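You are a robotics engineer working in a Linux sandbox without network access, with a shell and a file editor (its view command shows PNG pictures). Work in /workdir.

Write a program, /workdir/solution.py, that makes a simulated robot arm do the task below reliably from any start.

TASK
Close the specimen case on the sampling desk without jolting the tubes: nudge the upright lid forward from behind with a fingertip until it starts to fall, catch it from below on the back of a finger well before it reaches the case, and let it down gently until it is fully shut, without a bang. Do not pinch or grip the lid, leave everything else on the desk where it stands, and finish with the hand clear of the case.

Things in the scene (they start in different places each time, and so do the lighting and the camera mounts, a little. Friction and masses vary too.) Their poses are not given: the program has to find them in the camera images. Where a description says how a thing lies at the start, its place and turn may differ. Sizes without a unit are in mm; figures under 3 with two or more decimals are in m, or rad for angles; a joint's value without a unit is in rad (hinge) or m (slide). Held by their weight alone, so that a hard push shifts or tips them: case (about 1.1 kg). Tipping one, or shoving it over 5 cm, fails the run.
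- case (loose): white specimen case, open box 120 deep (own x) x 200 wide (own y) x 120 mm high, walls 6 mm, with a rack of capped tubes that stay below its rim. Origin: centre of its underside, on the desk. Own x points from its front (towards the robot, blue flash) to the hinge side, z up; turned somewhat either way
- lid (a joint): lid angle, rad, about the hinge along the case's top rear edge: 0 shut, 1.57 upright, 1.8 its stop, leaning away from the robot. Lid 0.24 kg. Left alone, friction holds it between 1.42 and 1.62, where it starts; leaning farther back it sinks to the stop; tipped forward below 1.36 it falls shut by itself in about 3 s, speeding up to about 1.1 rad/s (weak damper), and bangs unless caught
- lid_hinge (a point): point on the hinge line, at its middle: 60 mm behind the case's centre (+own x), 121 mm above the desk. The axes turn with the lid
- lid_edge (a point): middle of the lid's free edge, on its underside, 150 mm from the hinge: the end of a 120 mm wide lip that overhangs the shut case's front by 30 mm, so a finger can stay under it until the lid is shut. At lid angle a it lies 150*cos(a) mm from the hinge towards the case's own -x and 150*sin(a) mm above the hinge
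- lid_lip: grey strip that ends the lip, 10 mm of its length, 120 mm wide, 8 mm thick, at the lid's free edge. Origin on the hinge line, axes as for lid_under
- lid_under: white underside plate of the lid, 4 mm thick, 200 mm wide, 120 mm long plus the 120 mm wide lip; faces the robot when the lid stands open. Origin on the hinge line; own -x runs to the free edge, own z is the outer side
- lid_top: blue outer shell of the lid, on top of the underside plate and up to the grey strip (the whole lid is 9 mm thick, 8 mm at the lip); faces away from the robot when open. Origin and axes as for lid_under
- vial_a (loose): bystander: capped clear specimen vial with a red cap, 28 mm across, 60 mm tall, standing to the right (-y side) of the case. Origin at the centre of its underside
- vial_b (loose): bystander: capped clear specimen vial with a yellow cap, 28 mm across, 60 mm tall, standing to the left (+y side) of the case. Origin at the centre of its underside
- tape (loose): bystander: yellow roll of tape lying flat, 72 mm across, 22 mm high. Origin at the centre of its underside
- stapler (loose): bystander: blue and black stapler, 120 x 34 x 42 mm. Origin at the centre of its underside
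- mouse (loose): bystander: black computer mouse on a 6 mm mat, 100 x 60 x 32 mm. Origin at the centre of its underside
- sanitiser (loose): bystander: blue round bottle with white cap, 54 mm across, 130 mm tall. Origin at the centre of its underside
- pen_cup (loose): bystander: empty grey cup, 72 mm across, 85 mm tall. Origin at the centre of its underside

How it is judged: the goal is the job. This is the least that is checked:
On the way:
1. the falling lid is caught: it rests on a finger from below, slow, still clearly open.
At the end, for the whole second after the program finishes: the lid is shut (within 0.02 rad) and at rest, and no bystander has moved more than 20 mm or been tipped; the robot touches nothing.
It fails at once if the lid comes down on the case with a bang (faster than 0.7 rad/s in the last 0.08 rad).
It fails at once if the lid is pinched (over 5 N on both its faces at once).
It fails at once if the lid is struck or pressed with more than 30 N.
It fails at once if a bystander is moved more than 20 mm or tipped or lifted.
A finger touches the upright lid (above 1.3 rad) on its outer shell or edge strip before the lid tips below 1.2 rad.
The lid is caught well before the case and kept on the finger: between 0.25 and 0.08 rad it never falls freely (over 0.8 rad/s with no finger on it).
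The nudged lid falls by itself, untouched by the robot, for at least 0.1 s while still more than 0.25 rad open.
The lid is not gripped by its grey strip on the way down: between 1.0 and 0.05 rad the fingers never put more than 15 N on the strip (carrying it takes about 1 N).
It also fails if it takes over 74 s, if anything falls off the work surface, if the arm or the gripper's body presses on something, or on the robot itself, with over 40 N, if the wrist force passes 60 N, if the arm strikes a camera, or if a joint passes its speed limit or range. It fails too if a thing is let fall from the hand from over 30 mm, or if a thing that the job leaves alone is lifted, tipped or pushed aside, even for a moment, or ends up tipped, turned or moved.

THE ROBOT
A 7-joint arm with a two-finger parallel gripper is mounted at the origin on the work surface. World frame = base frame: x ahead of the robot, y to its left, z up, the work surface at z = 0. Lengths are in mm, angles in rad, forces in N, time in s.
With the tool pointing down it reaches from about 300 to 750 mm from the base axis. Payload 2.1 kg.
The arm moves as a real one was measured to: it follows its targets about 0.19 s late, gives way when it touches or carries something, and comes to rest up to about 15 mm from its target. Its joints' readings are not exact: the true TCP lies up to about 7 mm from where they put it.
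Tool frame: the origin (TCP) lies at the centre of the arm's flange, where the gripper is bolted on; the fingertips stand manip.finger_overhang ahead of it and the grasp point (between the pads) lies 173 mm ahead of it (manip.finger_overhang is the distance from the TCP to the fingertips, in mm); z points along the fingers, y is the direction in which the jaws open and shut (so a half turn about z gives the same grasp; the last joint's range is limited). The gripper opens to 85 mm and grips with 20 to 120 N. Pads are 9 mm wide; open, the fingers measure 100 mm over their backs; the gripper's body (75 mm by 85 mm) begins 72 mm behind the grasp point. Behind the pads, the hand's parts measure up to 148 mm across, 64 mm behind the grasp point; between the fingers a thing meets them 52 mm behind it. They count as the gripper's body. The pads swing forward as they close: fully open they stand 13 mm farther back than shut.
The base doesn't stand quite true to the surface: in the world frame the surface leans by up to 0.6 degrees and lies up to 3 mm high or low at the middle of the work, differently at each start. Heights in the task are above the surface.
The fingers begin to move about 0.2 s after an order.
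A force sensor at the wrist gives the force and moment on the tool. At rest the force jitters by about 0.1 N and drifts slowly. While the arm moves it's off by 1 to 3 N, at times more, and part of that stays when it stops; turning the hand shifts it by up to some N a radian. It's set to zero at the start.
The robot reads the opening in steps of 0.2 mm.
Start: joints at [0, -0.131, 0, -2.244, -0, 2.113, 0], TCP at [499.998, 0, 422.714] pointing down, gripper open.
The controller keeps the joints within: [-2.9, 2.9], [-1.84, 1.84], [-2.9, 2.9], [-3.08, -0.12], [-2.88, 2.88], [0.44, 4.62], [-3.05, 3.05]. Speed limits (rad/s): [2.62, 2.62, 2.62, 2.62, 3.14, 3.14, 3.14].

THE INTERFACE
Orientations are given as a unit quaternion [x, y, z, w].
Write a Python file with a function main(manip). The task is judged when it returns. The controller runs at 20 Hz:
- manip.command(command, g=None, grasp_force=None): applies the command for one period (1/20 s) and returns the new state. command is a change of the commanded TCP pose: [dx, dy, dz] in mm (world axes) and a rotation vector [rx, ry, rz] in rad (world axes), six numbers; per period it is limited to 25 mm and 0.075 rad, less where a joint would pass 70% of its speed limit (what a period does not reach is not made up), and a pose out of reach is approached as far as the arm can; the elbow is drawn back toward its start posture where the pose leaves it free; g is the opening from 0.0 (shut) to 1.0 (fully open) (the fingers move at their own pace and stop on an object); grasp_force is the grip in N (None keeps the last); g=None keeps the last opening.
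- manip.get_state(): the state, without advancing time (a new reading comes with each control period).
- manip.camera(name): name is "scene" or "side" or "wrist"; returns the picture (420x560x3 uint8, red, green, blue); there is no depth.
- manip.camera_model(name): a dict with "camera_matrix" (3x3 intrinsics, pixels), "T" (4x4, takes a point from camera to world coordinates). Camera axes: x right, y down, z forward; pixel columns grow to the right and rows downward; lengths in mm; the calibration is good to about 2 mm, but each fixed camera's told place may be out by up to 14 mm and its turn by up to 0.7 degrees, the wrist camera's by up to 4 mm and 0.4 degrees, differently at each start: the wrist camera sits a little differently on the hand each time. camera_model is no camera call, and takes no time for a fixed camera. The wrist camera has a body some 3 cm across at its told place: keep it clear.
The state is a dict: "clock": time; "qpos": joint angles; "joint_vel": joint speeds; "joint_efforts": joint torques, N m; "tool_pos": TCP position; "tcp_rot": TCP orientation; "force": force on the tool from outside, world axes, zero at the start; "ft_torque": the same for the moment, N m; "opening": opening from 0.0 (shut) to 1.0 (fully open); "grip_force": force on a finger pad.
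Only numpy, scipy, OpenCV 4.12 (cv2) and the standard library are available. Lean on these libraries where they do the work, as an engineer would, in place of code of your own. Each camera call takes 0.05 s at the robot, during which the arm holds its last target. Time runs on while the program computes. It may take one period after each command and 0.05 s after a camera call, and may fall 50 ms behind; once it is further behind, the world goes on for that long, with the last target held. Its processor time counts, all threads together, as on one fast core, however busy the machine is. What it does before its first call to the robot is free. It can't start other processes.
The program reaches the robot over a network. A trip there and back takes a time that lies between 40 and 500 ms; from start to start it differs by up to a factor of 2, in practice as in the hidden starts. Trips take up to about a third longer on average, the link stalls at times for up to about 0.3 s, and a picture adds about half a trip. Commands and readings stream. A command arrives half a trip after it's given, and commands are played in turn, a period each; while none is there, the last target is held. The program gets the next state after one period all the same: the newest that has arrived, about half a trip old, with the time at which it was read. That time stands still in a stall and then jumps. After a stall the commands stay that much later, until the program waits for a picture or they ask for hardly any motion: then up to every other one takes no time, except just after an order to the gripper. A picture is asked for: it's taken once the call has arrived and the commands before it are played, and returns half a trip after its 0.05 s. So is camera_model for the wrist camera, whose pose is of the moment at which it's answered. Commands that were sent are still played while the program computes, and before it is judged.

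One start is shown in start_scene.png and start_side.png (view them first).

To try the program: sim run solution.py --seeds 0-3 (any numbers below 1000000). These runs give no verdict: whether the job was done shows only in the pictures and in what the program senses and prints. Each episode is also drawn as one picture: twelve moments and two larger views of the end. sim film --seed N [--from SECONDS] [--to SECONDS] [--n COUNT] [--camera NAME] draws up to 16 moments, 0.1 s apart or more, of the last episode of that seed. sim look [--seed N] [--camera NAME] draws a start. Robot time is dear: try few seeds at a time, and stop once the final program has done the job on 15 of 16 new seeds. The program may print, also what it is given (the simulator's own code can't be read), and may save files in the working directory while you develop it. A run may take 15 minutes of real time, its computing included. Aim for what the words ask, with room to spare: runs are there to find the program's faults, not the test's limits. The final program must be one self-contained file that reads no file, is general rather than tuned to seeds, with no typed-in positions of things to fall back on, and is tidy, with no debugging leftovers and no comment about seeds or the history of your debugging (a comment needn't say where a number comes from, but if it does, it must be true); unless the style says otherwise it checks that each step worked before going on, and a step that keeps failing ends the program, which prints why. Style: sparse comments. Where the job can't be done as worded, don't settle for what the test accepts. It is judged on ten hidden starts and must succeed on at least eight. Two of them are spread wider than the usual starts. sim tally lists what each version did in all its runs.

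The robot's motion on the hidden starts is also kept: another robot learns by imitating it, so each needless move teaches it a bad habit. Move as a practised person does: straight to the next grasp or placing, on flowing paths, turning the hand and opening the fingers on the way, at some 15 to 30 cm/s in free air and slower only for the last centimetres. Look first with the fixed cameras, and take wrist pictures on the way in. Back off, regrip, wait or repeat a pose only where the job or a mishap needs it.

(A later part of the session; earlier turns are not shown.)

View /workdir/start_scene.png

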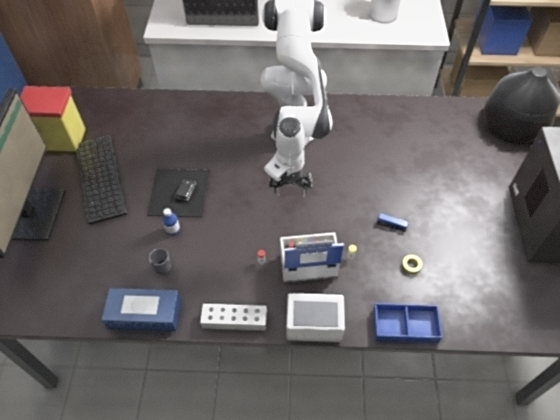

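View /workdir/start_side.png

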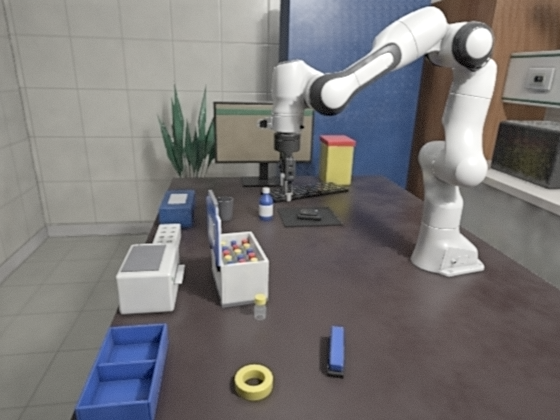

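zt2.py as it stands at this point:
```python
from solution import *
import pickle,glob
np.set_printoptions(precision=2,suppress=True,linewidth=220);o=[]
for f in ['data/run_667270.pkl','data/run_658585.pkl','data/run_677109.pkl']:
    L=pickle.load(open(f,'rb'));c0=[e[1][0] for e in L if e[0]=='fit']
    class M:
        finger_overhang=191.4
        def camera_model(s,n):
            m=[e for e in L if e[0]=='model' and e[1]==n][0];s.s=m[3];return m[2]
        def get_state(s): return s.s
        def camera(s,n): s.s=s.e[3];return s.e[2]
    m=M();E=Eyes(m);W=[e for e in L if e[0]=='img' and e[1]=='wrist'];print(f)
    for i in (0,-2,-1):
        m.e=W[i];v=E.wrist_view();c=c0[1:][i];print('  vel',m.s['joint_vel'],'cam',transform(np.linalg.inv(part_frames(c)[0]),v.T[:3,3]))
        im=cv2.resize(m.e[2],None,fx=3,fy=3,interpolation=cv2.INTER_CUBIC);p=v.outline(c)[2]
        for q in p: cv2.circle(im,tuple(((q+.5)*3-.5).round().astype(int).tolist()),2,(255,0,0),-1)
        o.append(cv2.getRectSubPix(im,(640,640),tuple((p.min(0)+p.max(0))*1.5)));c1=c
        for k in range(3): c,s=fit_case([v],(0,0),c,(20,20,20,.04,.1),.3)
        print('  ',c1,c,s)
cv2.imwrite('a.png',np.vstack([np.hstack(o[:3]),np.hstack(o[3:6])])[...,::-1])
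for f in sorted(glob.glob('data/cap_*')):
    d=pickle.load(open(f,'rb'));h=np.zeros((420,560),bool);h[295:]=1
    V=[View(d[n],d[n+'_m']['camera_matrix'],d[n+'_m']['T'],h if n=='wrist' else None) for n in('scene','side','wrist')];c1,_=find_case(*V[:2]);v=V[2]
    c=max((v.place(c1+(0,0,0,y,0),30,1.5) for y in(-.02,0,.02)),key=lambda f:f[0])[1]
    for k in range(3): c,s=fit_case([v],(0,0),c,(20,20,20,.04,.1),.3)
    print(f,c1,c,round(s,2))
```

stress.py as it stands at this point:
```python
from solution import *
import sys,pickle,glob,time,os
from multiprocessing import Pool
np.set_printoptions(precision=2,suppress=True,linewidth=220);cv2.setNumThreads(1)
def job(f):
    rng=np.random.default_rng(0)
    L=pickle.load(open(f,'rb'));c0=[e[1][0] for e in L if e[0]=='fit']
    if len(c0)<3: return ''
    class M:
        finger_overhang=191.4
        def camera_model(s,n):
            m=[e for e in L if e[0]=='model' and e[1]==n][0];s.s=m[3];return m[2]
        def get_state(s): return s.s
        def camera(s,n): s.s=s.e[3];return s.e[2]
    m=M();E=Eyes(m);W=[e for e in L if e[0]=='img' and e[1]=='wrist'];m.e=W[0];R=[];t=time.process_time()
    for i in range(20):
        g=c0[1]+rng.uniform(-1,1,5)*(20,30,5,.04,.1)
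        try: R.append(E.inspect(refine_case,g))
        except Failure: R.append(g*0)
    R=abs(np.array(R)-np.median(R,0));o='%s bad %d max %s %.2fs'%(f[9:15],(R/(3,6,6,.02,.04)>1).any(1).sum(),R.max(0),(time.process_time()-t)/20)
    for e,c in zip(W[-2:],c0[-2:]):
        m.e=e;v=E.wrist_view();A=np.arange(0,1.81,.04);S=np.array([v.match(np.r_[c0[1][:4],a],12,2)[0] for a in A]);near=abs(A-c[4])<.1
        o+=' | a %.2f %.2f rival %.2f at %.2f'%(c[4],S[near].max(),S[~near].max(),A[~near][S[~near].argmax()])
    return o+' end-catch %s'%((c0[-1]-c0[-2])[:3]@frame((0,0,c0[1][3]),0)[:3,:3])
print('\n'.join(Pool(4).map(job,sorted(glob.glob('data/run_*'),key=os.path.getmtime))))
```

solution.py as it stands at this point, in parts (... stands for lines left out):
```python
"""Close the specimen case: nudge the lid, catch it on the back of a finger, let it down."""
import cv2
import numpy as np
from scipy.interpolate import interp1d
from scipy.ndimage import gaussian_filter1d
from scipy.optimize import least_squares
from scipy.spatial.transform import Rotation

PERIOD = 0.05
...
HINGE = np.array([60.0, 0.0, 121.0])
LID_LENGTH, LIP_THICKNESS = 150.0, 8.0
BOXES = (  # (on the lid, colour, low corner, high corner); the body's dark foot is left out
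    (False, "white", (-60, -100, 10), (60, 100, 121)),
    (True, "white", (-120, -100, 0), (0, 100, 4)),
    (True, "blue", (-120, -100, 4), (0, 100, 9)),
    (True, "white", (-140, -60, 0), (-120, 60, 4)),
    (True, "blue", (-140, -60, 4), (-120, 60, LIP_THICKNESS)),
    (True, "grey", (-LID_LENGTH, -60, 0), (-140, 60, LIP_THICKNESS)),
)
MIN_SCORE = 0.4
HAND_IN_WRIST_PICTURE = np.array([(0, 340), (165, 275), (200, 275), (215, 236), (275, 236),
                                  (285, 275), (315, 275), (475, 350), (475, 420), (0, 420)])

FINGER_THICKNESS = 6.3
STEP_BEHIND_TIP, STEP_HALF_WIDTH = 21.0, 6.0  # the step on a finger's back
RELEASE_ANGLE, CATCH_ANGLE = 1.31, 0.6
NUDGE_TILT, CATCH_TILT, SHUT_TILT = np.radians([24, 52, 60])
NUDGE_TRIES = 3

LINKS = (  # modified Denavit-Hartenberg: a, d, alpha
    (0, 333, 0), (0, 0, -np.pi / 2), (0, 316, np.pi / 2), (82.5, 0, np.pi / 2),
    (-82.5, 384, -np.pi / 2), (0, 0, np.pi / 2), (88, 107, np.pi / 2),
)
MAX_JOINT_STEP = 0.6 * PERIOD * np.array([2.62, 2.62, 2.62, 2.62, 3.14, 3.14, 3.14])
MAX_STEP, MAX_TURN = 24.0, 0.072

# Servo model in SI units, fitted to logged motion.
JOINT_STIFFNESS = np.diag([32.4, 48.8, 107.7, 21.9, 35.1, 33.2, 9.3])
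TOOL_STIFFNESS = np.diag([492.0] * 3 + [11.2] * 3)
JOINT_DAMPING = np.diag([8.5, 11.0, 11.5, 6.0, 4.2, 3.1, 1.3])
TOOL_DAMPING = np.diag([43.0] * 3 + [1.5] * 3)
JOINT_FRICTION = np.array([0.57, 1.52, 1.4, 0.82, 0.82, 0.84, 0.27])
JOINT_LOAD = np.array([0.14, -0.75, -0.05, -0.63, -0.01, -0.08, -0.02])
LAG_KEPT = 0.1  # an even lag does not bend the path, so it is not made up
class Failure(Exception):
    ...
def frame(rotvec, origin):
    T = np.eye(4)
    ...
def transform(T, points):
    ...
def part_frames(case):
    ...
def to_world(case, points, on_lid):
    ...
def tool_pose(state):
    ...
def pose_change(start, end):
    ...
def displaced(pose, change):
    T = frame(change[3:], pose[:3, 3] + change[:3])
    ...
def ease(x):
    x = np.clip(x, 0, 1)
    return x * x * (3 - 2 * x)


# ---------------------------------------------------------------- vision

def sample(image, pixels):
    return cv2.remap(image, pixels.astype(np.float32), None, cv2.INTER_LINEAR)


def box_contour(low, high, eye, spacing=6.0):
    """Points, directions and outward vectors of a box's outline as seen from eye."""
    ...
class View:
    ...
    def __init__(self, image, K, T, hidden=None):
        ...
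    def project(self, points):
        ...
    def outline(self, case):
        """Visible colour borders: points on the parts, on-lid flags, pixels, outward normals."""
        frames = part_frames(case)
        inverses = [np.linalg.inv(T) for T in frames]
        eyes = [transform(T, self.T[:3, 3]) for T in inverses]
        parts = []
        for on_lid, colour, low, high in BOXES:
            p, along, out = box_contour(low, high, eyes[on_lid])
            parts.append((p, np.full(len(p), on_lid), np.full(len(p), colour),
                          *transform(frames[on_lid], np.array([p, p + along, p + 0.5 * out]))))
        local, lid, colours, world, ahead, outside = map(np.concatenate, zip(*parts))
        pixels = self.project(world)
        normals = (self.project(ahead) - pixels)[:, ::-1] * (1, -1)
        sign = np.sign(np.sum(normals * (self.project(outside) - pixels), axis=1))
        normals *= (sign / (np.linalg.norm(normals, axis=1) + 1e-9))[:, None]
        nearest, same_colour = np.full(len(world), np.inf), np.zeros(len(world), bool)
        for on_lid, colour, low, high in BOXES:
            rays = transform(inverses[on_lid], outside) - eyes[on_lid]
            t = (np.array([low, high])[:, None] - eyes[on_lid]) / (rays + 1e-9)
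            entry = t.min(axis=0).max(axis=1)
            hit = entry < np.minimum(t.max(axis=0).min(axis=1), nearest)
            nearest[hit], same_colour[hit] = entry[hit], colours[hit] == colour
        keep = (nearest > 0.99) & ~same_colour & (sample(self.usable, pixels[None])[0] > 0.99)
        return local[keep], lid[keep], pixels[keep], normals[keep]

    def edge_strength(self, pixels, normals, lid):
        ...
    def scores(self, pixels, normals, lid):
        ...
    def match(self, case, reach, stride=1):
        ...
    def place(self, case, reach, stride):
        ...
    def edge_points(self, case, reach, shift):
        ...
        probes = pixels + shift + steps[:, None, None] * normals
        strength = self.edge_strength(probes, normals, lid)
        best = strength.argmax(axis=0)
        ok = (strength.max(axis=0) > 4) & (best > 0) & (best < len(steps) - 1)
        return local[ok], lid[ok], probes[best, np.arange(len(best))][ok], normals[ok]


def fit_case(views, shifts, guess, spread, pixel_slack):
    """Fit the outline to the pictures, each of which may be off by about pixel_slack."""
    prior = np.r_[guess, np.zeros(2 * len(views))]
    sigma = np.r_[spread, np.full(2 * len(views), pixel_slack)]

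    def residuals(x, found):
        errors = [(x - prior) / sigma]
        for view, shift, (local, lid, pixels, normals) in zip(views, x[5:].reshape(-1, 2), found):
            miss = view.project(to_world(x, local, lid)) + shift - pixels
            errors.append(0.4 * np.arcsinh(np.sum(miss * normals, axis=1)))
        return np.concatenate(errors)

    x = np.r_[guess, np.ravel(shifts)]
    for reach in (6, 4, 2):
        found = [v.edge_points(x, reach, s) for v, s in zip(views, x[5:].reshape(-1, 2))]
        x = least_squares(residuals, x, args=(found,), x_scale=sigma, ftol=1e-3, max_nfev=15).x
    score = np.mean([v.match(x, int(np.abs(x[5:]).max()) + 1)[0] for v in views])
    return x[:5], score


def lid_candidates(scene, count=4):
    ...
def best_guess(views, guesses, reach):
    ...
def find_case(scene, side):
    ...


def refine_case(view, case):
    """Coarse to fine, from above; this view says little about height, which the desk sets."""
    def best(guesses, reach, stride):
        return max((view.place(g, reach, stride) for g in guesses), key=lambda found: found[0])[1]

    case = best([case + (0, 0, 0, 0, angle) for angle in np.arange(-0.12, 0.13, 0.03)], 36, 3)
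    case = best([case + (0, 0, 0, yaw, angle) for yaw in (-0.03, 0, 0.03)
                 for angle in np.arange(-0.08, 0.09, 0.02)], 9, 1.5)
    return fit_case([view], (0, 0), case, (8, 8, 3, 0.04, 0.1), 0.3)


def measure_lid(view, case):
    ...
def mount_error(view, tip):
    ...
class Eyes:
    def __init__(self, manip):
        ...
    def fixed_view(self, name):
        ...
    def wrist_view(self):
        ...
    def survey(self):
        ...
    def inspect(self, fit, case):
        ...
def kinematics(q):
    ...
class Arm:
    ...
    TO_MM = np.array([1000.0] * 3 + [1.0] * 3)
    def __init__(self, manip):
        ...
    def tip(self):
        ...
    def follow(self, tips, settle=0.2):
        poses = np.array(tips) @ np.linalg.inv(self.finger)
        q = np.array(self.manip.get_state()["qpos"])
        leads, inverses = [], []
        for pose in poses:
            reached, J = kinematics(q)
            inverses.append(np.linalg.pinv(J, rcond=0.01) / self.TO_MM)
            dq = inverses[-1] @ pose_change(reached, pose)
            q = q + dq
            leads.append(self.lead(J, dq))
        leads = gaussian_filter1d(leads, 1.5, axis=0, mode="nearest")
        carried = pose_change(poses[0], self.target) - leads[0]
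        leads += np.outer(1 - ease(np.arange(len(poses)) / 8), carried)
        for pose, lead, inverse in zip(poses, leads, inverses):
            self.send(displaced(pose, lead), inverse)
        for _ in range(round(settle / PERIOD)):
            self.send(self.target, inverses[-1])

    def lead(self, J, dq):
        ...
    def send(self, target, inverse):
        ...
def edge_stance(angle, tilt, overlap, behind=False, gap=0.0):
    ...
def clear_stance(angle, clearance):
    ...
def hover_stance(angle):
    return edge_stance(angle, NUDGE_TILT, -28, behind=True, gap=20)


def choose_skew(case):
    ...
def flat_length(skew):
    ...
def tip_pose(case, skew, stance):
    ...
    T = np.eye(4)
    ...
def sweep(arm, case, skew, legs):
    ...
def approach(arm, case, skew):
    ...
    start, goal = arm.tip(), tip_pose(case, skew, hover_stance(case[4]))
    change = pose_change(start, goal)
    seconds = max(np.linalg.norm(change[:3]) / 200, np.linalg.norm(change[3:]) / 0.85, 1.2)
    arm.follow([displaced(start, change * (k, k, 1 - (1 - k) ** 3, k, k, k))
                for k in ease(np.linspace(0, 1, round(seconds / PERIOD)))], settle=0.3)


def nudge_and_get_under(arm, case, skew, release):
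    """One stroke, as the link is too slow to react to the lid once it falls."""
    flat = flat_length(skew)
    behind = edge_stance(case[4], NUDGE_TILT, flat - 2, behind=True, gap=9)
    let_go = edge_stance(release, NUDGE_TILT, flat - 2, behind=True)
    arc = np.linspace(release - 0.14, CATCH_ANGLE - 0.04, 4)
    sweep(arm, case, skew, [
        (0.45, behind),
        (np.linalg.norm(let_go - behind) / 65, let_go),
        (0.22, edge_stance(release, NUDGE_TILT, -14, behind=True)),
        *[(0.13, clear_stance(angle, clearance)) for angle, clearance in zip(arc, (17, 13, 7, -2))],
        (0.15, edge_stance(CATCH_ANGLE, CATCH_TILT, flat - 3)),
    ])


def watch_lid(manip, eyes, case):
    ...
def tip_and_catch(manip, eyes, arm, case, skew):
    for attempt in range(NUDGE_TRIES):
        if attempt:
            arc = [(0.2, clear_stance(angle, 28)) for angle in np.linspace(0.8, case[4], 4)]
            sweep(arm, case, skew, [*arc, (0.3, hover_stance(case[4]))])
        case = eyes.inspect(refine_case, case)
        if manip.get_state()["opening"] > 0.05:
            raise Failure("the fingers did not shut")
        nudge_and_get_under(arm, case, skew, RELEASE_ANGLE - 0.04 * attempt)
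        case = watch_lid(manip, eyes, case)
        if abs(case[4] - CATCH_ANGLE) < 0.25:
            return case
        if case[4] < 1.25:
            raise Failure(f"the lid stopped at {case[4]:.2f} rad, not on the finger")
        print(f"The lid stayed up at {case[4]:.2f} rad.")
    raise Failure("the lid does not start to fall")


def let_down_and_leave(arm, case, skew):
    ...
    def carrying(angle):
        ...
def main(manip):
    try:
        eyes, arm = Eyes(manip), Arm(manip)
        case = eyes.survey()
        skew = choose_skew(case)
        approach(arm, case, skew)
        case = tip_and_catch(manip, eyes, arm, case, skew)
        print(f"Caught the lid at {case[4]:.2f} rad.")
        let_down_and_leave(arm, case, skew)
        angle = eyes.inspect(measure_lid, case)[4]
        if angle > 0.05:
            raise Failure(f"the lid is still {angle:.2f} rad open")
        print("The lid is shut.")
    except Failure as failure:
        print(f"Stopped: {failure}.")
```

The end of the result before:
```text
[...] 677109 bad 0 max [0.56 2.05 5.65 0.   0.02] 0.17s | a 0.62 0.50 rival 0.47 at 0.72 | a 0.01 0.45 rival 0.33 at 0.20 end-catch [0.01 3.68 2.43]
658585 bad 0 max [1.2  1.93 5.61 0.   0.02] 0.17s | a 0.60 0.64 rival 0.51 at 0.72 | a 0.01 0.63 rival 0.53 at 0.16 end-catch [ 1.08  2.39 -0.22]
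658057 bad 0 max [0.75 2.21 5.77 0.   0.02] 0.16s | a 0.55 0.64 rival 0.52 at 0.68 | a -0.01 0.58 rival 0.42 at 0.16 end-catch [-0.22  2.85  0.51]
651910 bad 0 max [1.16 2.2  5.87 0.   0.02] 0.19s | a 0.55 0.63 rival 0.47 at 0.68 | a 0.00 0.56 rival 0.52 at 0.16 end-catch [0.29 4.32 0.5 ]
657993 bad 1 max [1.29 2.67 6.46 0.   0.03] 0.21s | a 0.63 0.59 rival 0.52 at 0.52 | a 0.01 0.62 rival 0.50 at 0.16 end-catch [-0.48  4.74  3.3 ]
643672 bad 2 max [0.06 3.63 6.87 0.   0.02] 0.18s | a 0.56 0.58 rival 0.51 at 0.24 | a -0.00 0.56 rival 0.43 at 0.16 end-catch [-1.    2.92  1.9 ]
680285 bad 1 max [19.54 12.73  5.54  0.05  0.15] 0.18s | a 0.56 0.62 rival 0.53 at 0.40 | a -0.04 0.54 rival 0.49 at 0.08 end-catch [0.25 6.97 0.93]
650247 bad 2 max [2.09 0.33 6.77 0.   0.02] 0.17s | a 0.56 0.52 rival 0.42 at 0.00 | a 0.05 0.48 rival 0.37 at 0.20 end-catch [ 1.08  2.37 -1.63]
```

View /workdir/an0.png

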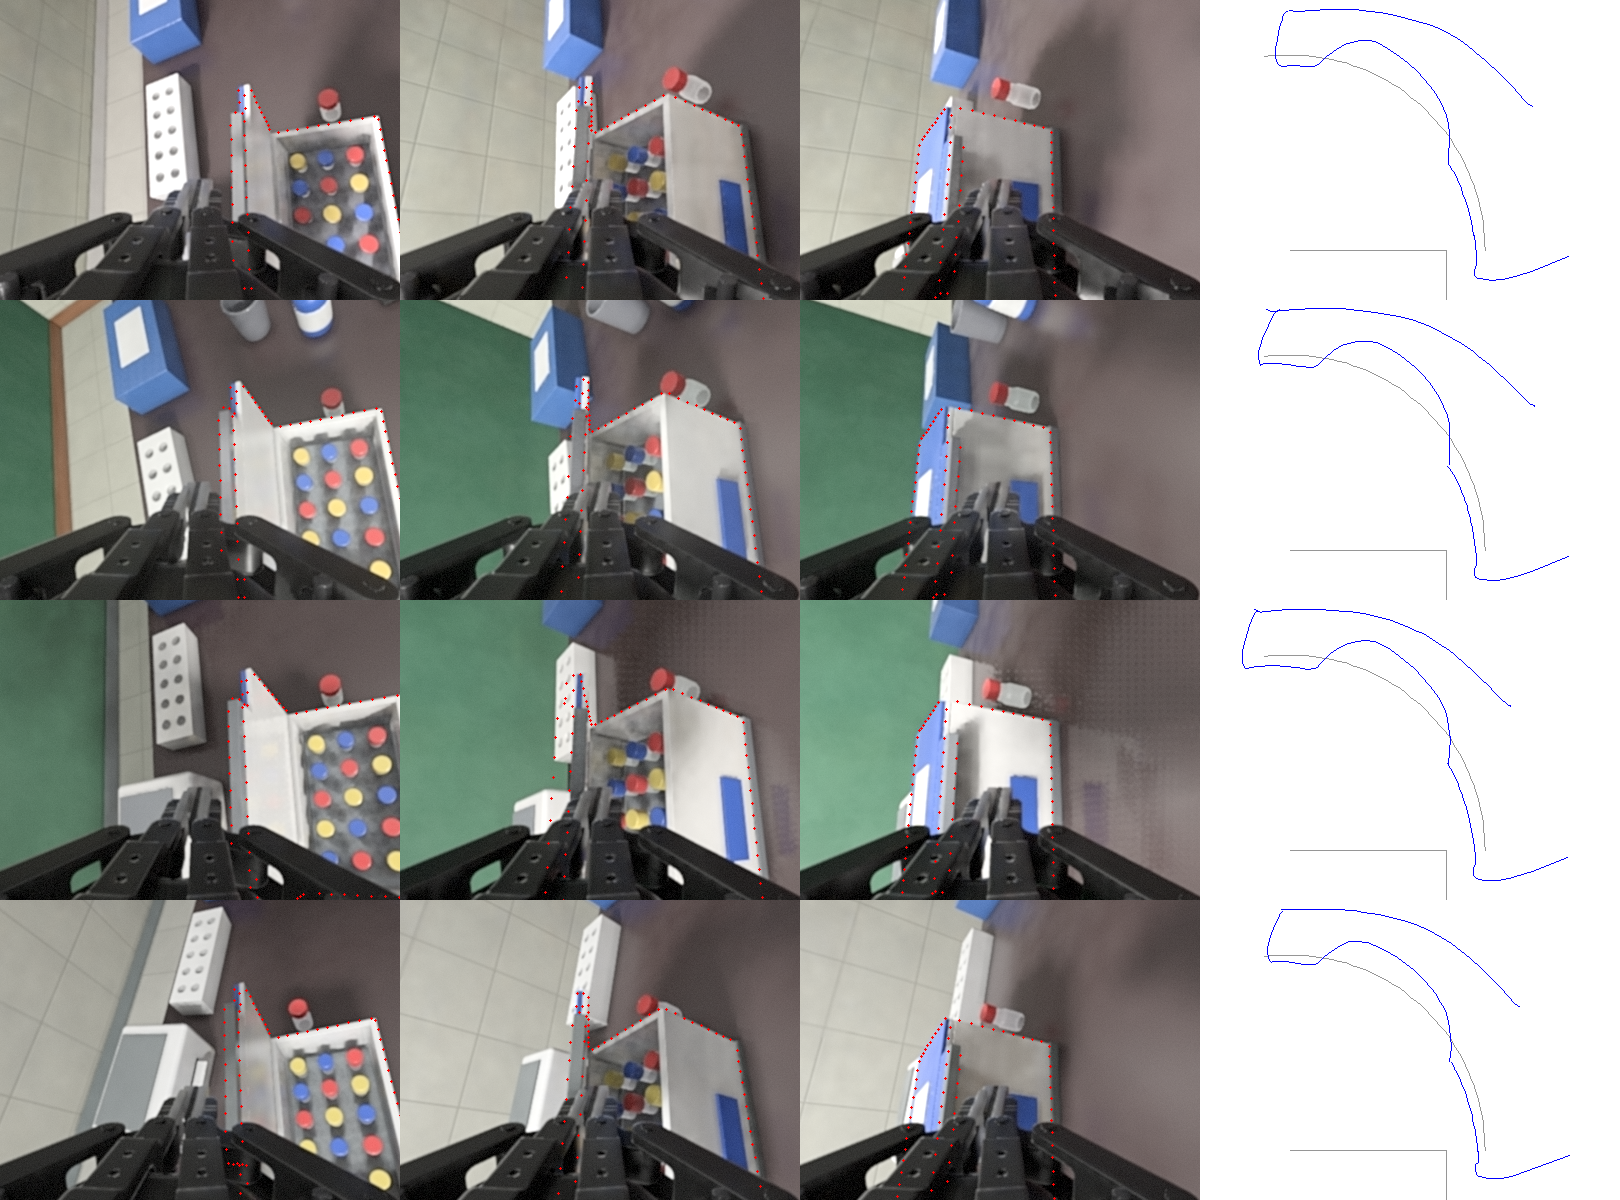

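```bash
cd /workdir; sed -i "s#\['data/run_667270.pkl','data/run_658585.pkl','data/run_677109.pkl'\]#['data/run_%s.pkl'%n for n in __import__('sys').argv[1:]]#; s#np.hstack(o\[3:6\])\]#np.hstack(o[3:6]),np.hstack(o[6:9])]#; /^for f in sorted(glob.glob('data.cap/,\$d" zt2.py; python3 zt2.py 650247 680285 657993
```

View /workdir/a.png

```text
data/run_650247.pkl
  vel [-0.01  0.    0.02  0.    0.    0.    0.01] cam [ 32.06  33.97 478.59]
   [546.72 -58.44  -0.12   0.43   1.58] [547.21 -58.5    1.43   0.43   1.57] 0.6590567410271451
  vel [-0. -0. -0.  0. -0. -0.  0.] cam [-190.21   12.74  309.33]
   [544.34 -54.63  -0.38   0.44   0.56] [544.25 -54.47  -0.51   0.45   0.56] 0.5561035302366308
  vel [-0.   -0.    0.01 -0.   -0.   -0.   -0.  ] cam [-303.63   14.05  216.85]
   [544.34 -52.02  -2.     0.44   0.05] [552.86 -38.96 -11.7    0.49   0.08] 0.5034376582881686
data/run_680285.pkl
  vel [-0.   -0.    0.    0.02  0.    0.    0.02] cam [ 24.69  -9.97 480.04]
   [591.12 169.55  -0.08   0.58   1.59] [590.09 169.84  -3.07   0.58   1.6 ] 0.6727243816582796
  vel [-0. -0. -0. -0. -0. -0. -0.] cam [-193.86  -16.16  313.9 ]
   [587.72 173.78  -1.86   0.59   0.56] [587.69 174.27  -1.69   0.6    0.56] 0.6632379788231585
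  vel [ 0.    0.   -0.   -0.01 -0.01 -0.   -0.  ] cam [-304.68  -17.2   218.22]
   [584.11 179.75  -0.93   0.59  -0.04] [581.97 176.65   0.23   0.6   -0.03] 0.550958154714197
data/run_657993.pkl
  vel [ 0.05 -0.   -0.05  0.   -0.    0.   -0.01] cam [ -3.17  41.23 464.59]
   [620.42  60.51   2.03  -0.06   1.64] [622.2   64.26  11.65  -0.07   1.61] 0.7993101994324825
  vel [-0.  0. -0. -0.  0. -0.  0.] cam [-214.64   16.72  288.03]
   [621.51  69.65   1.84  -0.06   0.63] [620.85  70.67   3.45  -0.06   0.63] 0.6275245446368921
  vel [-0.  0. -0.  0.  0.  0. -0.] cam [-319.37   18.22  188.56]
   [621.33  74.41   5.14  -0.06   0.01] [619.76  75.65   6.21  -0.06   0.  ] 0.721952845674405
```

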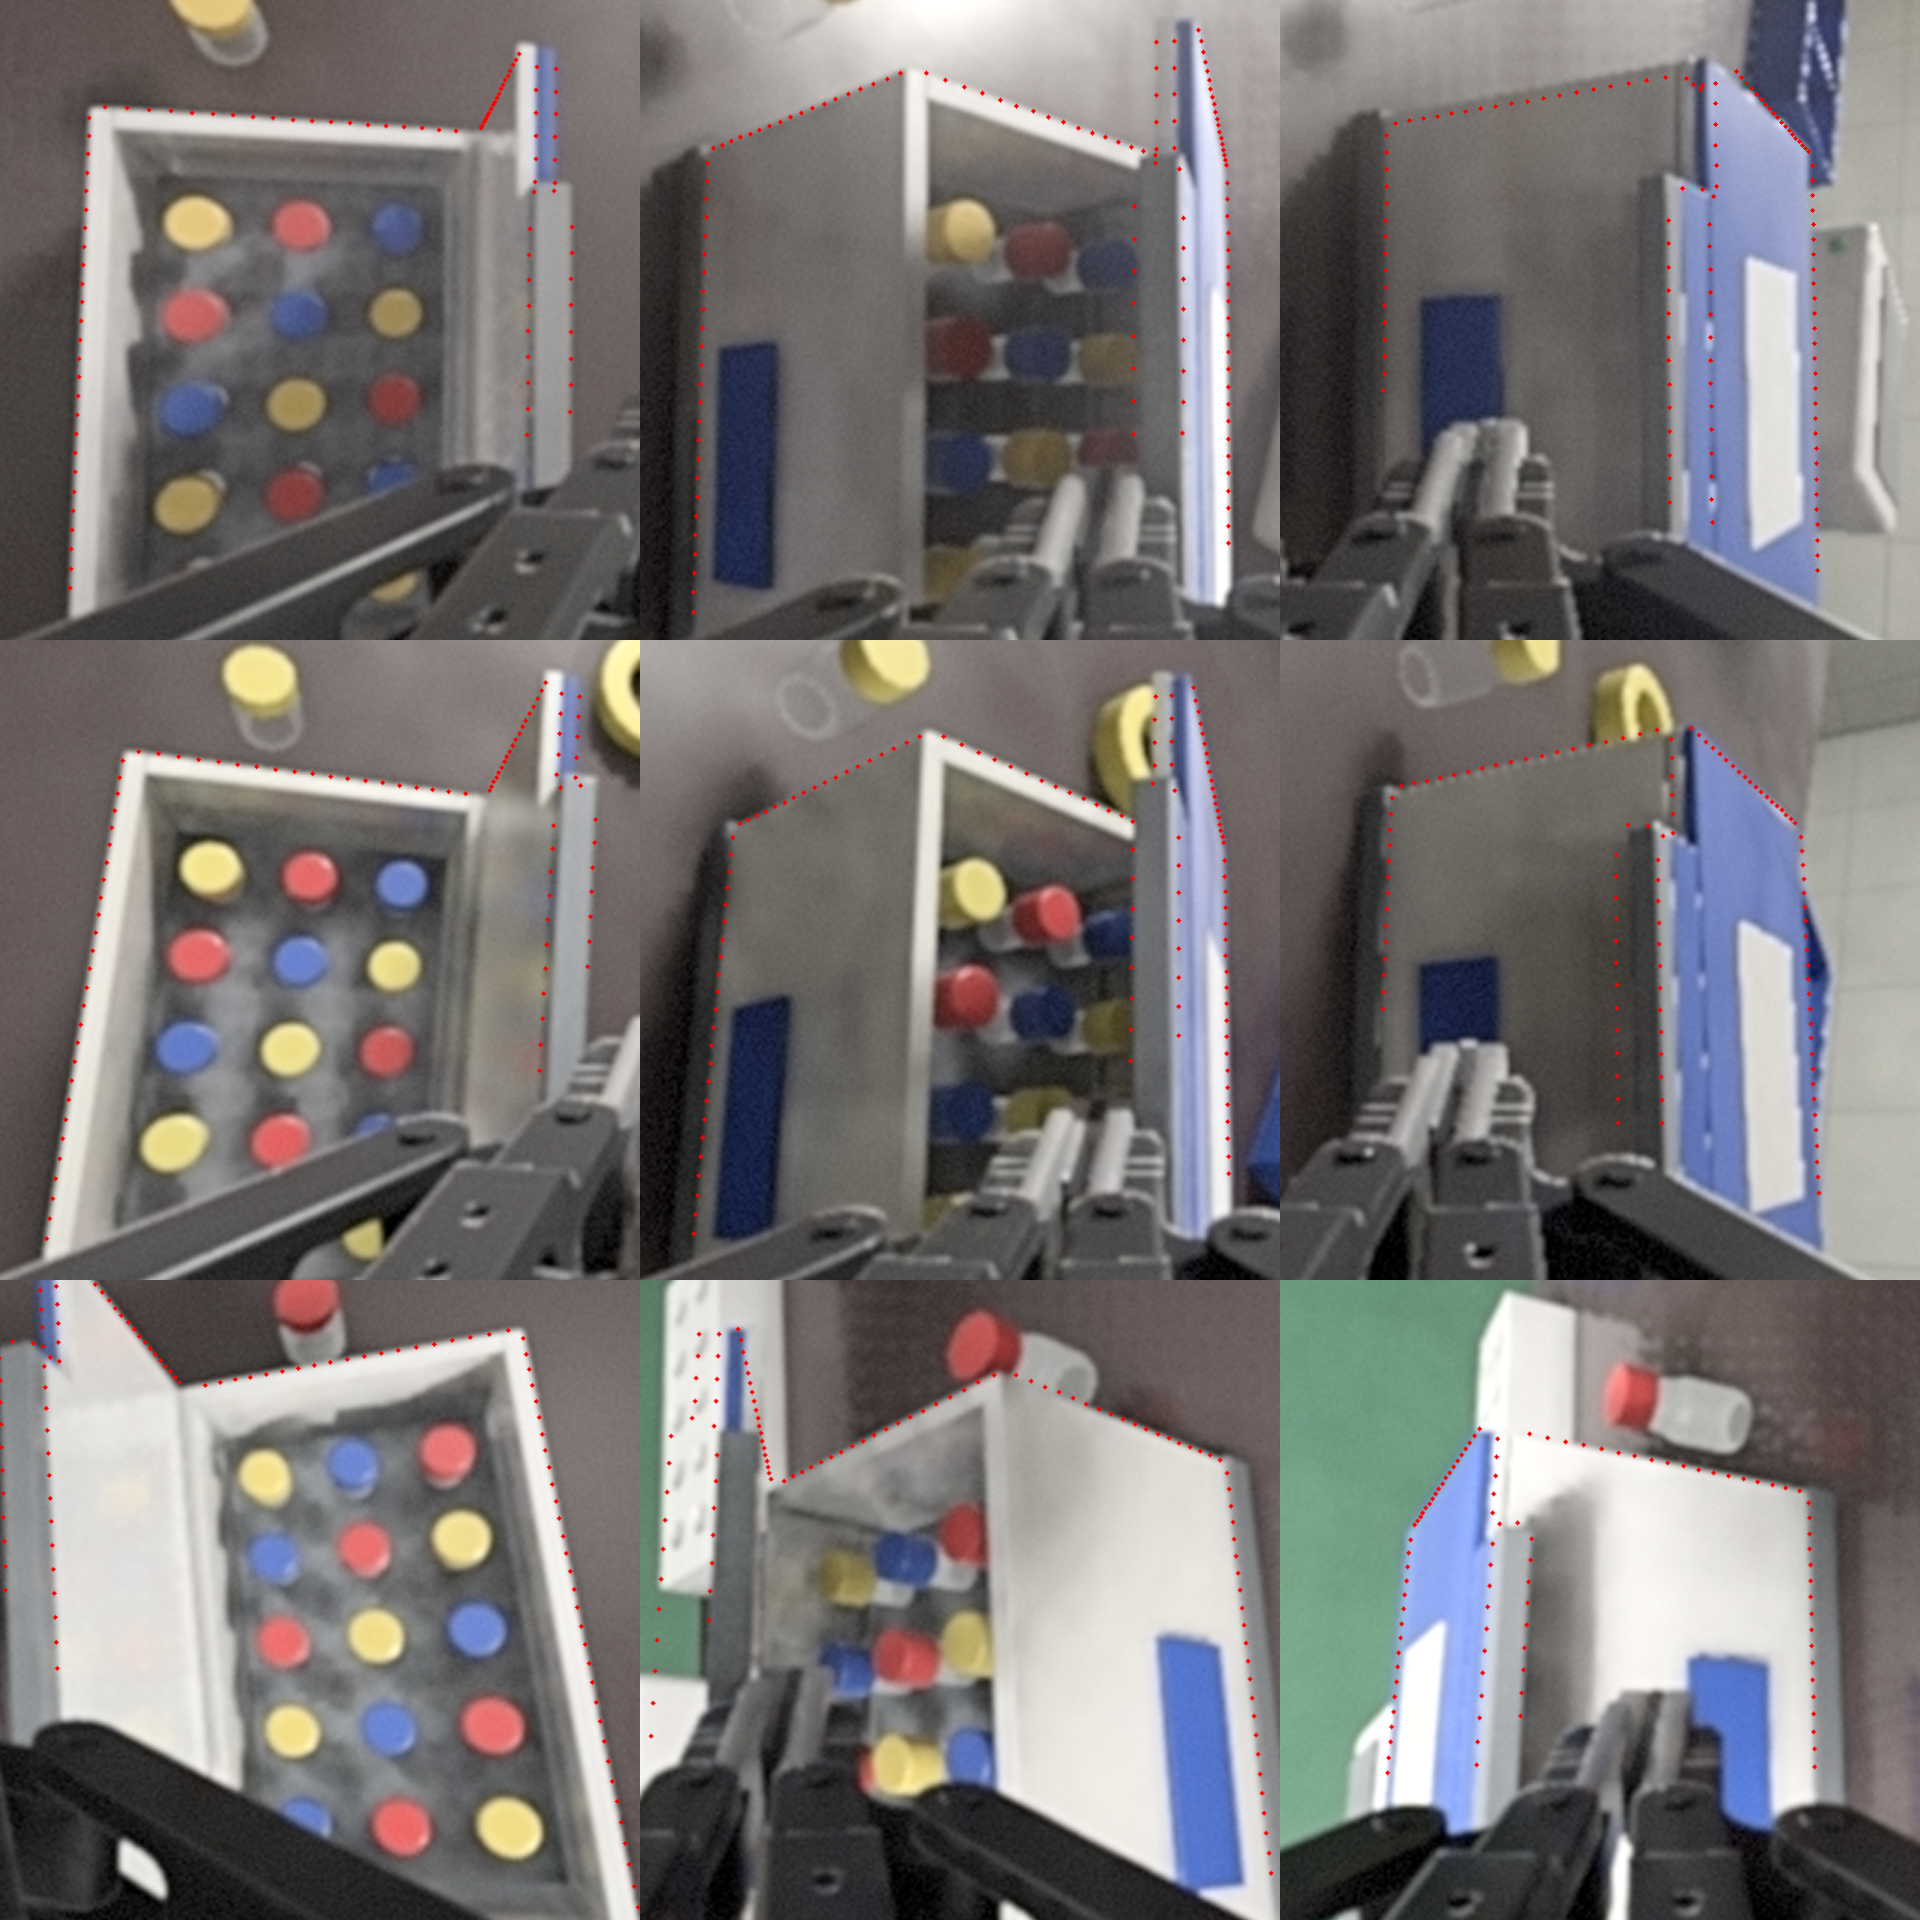

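```bash
cd /workdir; python3 - <<'E'
s=open('solution.py').read()
def rep(a,b):
    global s
    assert a in s,a
    s=s.replace(a,b)
def between(a,b,new):
    global s
    i=s.index(a);j=s.index(b,i);s=s[:i]+new+s[j:]
rep('import cv2\n','from collections import namedtuple\n\nimport cv2\n')
rep('def sample(','''# bluer is +1 where the blue shell lies outside a border, -1 where inside, otherwise 0.
Outline = namedtuple("Outline", "points on_lid pixels normals bluer")


def sample(''')
rep('"""Visible colour borders: points on the parts, on-lid flags, pixels, outward normals."""','"""The case\'s visible colour borders, with outward normals in the picture."""')
between('        nearest, same_colour =','        for on_lid','''        nearest, beyond = np.full(len(world), np.inf), np.full_like(colours, "")
''')
between('            nearest[hit], same','def fit_case','''            nearest[hit], beyond[hit] = entry[hit], colour
        keep = (nearest > 0.99) & (beyond != colours) & (sample(self.usable, pixels[None])[0] > 0.99)
        bluer = (beyond == "blue").astype(int) - (colours == "blue")
        return Outline(*(column[keep] for column in (local, lid, pixels, normals, bluer)))

    def edge_strength(self, outline, pixels):
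        """Blue must be the bluer side and the body the brighter; elsewhere any step counts."""
        nx, ny = outline.normals.T[..., None].astype(np.float32)
        step = sample(self.gx, pixels) * nx + sample(self.gy, pixels) * ny
        grey, blue = step[..., 1], step[..., 2] - step[..., 0]
        plain = np.where(outline.on_lid, np.abs(grey), -grey)
        return np.maximum(np.where(outline.bluer, 1.5 * outline.bluer * blue, plain), 0)

    def scores(self, outline, pixels):
        strength = self.edge_strength(outline, pixels)
        return (strength / (strength + 8)).mean(axis=1)

    def match(self, case, reach, stride=1):
        """Best outline score (0 to 1) and its pixel shift, within reach pixels."""
        outline = self.outline(case)
        if len(outline.points) < 20:
            return 0.0, np.zeros(2)
        shifts = np.mgrid[-reach:reach + 1:stride, -reach:reach + 1:stride].reshape(2, -1).T
        scores = self.scores(outline, outline.pixels + shifts[:, None])
        return scores.max(), shifts[scores.argmax()]

    def place(self, case, reach, stride):
        """Best outline score and its estimate, with the case slid up to reach mm on the desk."""
        outline = self.outline(case)
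        if len(outline.points) < 20:
            return 0.0, case
        slides = np.mgrid[-reach:reach + 1:stride, -reach:reach + 1:stride, 0:1].reshape(3, -1).T
        world = to_world(case, outline.points, outline.on_lid)
        scores = self.scores(outline, self.project(world + slides[:, None]))
        return scores.max(), case + np.r_[slides[scores.argmax()], 0, 0]

    def edge_points(self, case, reach, shift):
        """The outline, with each pixel moved to the strongest edge along its normal."""
        outline = self.outline(case)
        if len(outline.points) == 0:
            return outline
        steps = np.arange(-reach, reach + 0.1, 0.25)
        probes = outline.pixels + shift + steps[:, None, None] * outline.normals
        strength = self.edge_strength(outline, probes)
        best = strength.argmax(axis=0)
        ok = (strength.max(axis=0) > 4) & (best > 0) & (best < len(steps) - 1)
        found = outline._replace(pixels=probes[best, np.arange(len(best))])
        return Outline(*(column[ok] for column in found))


''')
between('        for view, shift, (local','        return np.concatenate(errors)','''        for view, shift, edges in zip(views, x[5:].reshape(-1, 2), found):
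            miss = view.project(to_world(x, edges.points, edges.on_lid)) + shift - edges.pixels
            errors.append(0.4 * np.arcsinh(np.sum(miss * edges.normals, axis=1)))
''')
rep('0.03)], 36, 3)','0.03)], 45, 3)')
rep('MIN_SCORE = 0.4','MIN_SCORE = 0.33')
between('        for pose, lead, inverse in zip','    def lead','''        targets = [self.target, *map(displaced, poses, leads)]
        changes = np.array(list(map(pose_change, targets, targets[1:])))
        joint_steps = np.einsum("nij,nj->ni", inverses, changes)
        # Slow down where the controller would clip a step, as clipped motion is lost.
        periods = np.c_[np.ones(len(changes)), np.abs(joint_steps) / MAX_JOINT_STEP,
                        np.linalg.norm(changes[:, :3], axis=1) / MAX_STEP,
                        np.linalg.norm(changes[:, 3:], axis=1) / MAX_TURN].max(axis=1)
        due = np.r_[0, np.cumsum(periods)]
        for done in np.interp(np.arange(1, due[-1] + settle / PERIOD), due, range(len(due))):
            i = min(int(done), len(changes) - 1)
            self.send(displaced(targets[i], (done - i) * changes[i]))

''')
between('    def send','# ------','''    def send(self, target):
        state = self.manip.command(pose_change(self.target, target), g=0.0, grasp_force=20)
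        self.target = target
        if np.linalg.norm(state["force"]) > MAX_FORCE:
            raise Failure("the hand ran into something")


''')
rep('MAX_STEP, MAX_TURN = 24.0, 0.072','MAX_STEP, MAX_TURN, MAX_FORCE = 24.0, 0.072, 20.0')
rep('NUDGE_TILT, CATCH_TILT, SHUT_TILT = np.radians([24, 52, 60])','HOVER_TILT, NUDGE_TILT, CATCH_TILT, SHUT_TILT = np.radians([24, 29, 52, 60])')
rep('edge_stance(angle, NUDGE_TILT, -28','edge_stance(angle, HOVER_TILT, -28')
rep('def nudge_and_get_under(arm, case, skew, release)','def nudge_and_get_under(arm, case, skew, attempt)')
rep('''    behind = edge_stance(case[4], NUDGE_TILT, flat - 2, behind=True, gap=9)
    let_go = edge_stance(release, NUDGE_TILT, flat - 2, behind=True)''','''    release, overlap = RELEASE_ANGLE - 0.03 * attempt, flat + 1 + 3 * attempt
    behind = edge_stance(case[4], HOVER_TILT, overlap, behind=True, gap=10)
    let_go = edge_stance(release, NUDGE_TILT, overlap, behind=True)''')
rep('skew, RELEASE_ANGLE - 0.04 * attempt)','skew, attempt)')
rep('1.31, 0.6','1.32, 0.6')
rep('if angle > 0.05:','if angle > 0.08:')
open('solution.py','w').write(s)
t=open('stress.py').read()
t=t.replace("%(c[4],S[near]","%(measure_lid(v,c0[1])[0][4],S[near]").replace("(3,6,6,.02,.04)","(3,6,8,.02,.04)").replace("    return o+' end","    V=[]\n    for n in('scene','side'): m.e=[e for e in L if e[0]=='img' and e[1]==n][0];V.append(E.fixed_view(n))\n    c,s=find_case(*V);o+=' fixed %s %.2f'%(c-c0[1],s)\n    return o #+' end")
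open('stress.py','w').write(t)
E
OMP_NUM_THREADS=1 python3 stress.py; cat solution.py logwrap.py > dev.py; sim run dev.py --seeds 10-12 | grep -v -e printed; python3 an.py 3
```

```text

667270 bad 0 max [1.19 1.18 5.62 0.   0.01] 0.17s | a 0.57 0.54 rival 0.46 at 0.68 | a -0.00 0.59 rival 0.38 at 0.20 fixed [ 4.77  8.7   0.14  0.   -0.02] 0.61
677109 bad 0 max [0.58 2.11 5.82 0.   0.02] 0.19s | a 0.60 0.49 rival 0.44 at 0.72 | a 0.20 0.31 rival 0.32 at 0.20 fixed [-1.45 12.73 -2.36 -0.01 -0.  ] 0.64
658585 bad 0 max [1.16 1.88 5.39 0.   0.02] 0.19s | a 0.59 0.63 rival 0.48 at 0.72 | a -0.00 0.54 rival 0.45 at 0.12 fixed [ 1.47 25.49 -1.91 -0.03 -0.  ] 0.53
658057 bad 0 max [0.7  2.16 5.56 0.   0.02] 0.18s | a 0.55 0.64 rival 0.49 at 0.68 | a -0.00 0.59 rival 0.35 at 0.16 fixed [ 0.13  1.88 -1.58 -0.03 -0.01] 0.64
651910 bad 0 max [1.17 2.22 5.9  0.   0.02] 0.17s | a 0.55 0.62 rival 0.46 at 0.68 | a 0.00 0.53 rival 0.43 at 0.16 fixed [-7.37 15.29 -1.4  -0.03 -0.02] 0.53
657993 bad 0 max [1.21 2.53 6.19 0.   0.03] 0.20s | a 0.64 0.55 rival 0.45 at 0.76 | a 0.00 0.60 rival 0.40 at 0.16 fixed [-3.57 15.85 -1.88 -0.02 -0.03] 0.57
643672 bad 0 max [0.07 3.66 6.77 0.   0.02] 0.19s | a 0.56 0.58 rival 0.48 at 0.68 | a 0.00 0.56 rival 0.37 at 0.12 fixed [-6.87 21.14 -1.87 -0.01 -0.03] 0.61
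680285 bad 0 max [2.01 0.6  5.53 0.   0.02] 0.16s | a 0.56 0.49 rival 0.41 at 0.68 | a 0.00 0.48 rival 0.34 at 0.08 fixed [-0.78 -2.74  0.24  0.01  0.  ] 0.55
650247 bad 0 max [1.98 0.3  6.32 0.   0.02] 0.16s | a 0.57 0.38 rival 0.38 at 0.68 | a 0.00 0.37 rival 0.32 at 0.28 fixed [ 2.65 21.98 -0.35 -0.01  0.02] 0.58
seed 10: ran (14.18 s, 1.23 s of it while the program computed)
  peaks (forces smoothed over 0.04 s; joint_speed as a share of its limit): {'wrist_N': 2.13, 'joint_speed': 0.57}
    Caught the lid at 0.59 rad.
    The lid is shut.
    data/run_669652.pkl
seed 11: ran (13.52 s, 1.45 s of it while the program computed)
  peaks (forces smoothed over 0.04 s; joint_speed as a share of its limit): {'wrist_N': 2.12, 'joint_speed': 0.55}
    Caught the lid at 0.58 rad.
    The lid is shut.
    data/run_673024.pkl
seed 12: ran (13.29 s, 1.48 s of it while the program computed)
  peaks (forces smoothed over 0.04 s; joint_speed as a share of its limit): {'wrist_N': 2.24, 'joint_speed': 0.57}
    Caught the lid at 0.58 rad.
    The lid is shut.
    data/run_666852.pkl
seed 10 drawn, picture: /workdir/pics/film_23_10.png
seed 11 drawn, picture: /workdir/pics/film_23_11.png
seed 12 drawn, picture: /workdir/pics/film_23_12.png
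3 run
data/run_666852.pkl case [635.14  -4.21   3.4   -0.51   1.51] fix-wrist [11.37 12.31 -3.14 -0.04 -0.  ] catch-hover [-2.67  8.5   2.7 ] mount [0.25 0.5  0.5  0.5  0.5  0.5  0.5  0.25]
   t [ 0.61  2.96  5.78  6.15  6.59  6.97  7.36  7.77 11.78] a [ 1.51  1.51  1.22  1.11  0.94  0.7   0.59  0.58 -0.02] score [0.51 0.67 0.62 0.63 0.61 0.56 0.59 0.61 0.6 ]
   release 1.282 rmin 134.9 transit 0.64 rmax 169.2 catch r 134.7 | lower r 130.5..140.7 land u 140.1 w 0.17 vmin -25.6 lat 8.1 F 2.1 [31, 48, 73]
data/run_669652.pkl case [585.85 -18.79   1.22  -0.17   1.55] fix-wrist [ 0.23 25.75 -1.19 -0.03 -0.01] catch-hover [-2.07  9.71  1.58] mount [1.5  2.   2.   2.   2.   2.   1.75]
   t [ 0.78  3.58  6.68  7.12  7.53  7.99  8.43 12.68] a [1.54 1.55 1.14 0.97 0.72 0.59 0.59 0.  ] score [0.57 0.79 0.67 0.63 0.62 0.66 0.66 0.7 ]
   release 1.290 rmin 139.4 transit 0.71 rmax 169.6 catch r 138.2 | lower r 134.9..143.4 land u 141.4 w 0.16 vmin -23.4 lat 10.7 F 3.1 [39, 49, 73]
data/run_673024.pkl case [573.27 -91.04   1.39  -0.32   1.47] fix-wrist [ 5.05 -1.82 -1.14 -0.01  0.  ] catch-hover [-2.4   9.22  0.69] mount [-2.5  -2.5  -2.25 -2.25 -2.25 -2.25 -2.25 -2.25 -2.25]
   t [ 0.6   3.17  5.98  6.29  6.67  7.01  7.38  7.73  8.07 12.06] a [ 1.47  1.47  1.21  1.15  1.05  0.9   0.7   0.57  0.58 -0.01] score [0.56 0.79 0.68 0.69 0.68 0.66 0.62 0.66 0.66 0.65]
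   release 1.291 rmin 139.3 transit 0.77 rmax 169.1 catch r 139.0 | lower r 136.0..144.0 land u 143.4 w 0.18 vmin -23.1 lat 8.6 F 1.9 [36, 46, 73]
```

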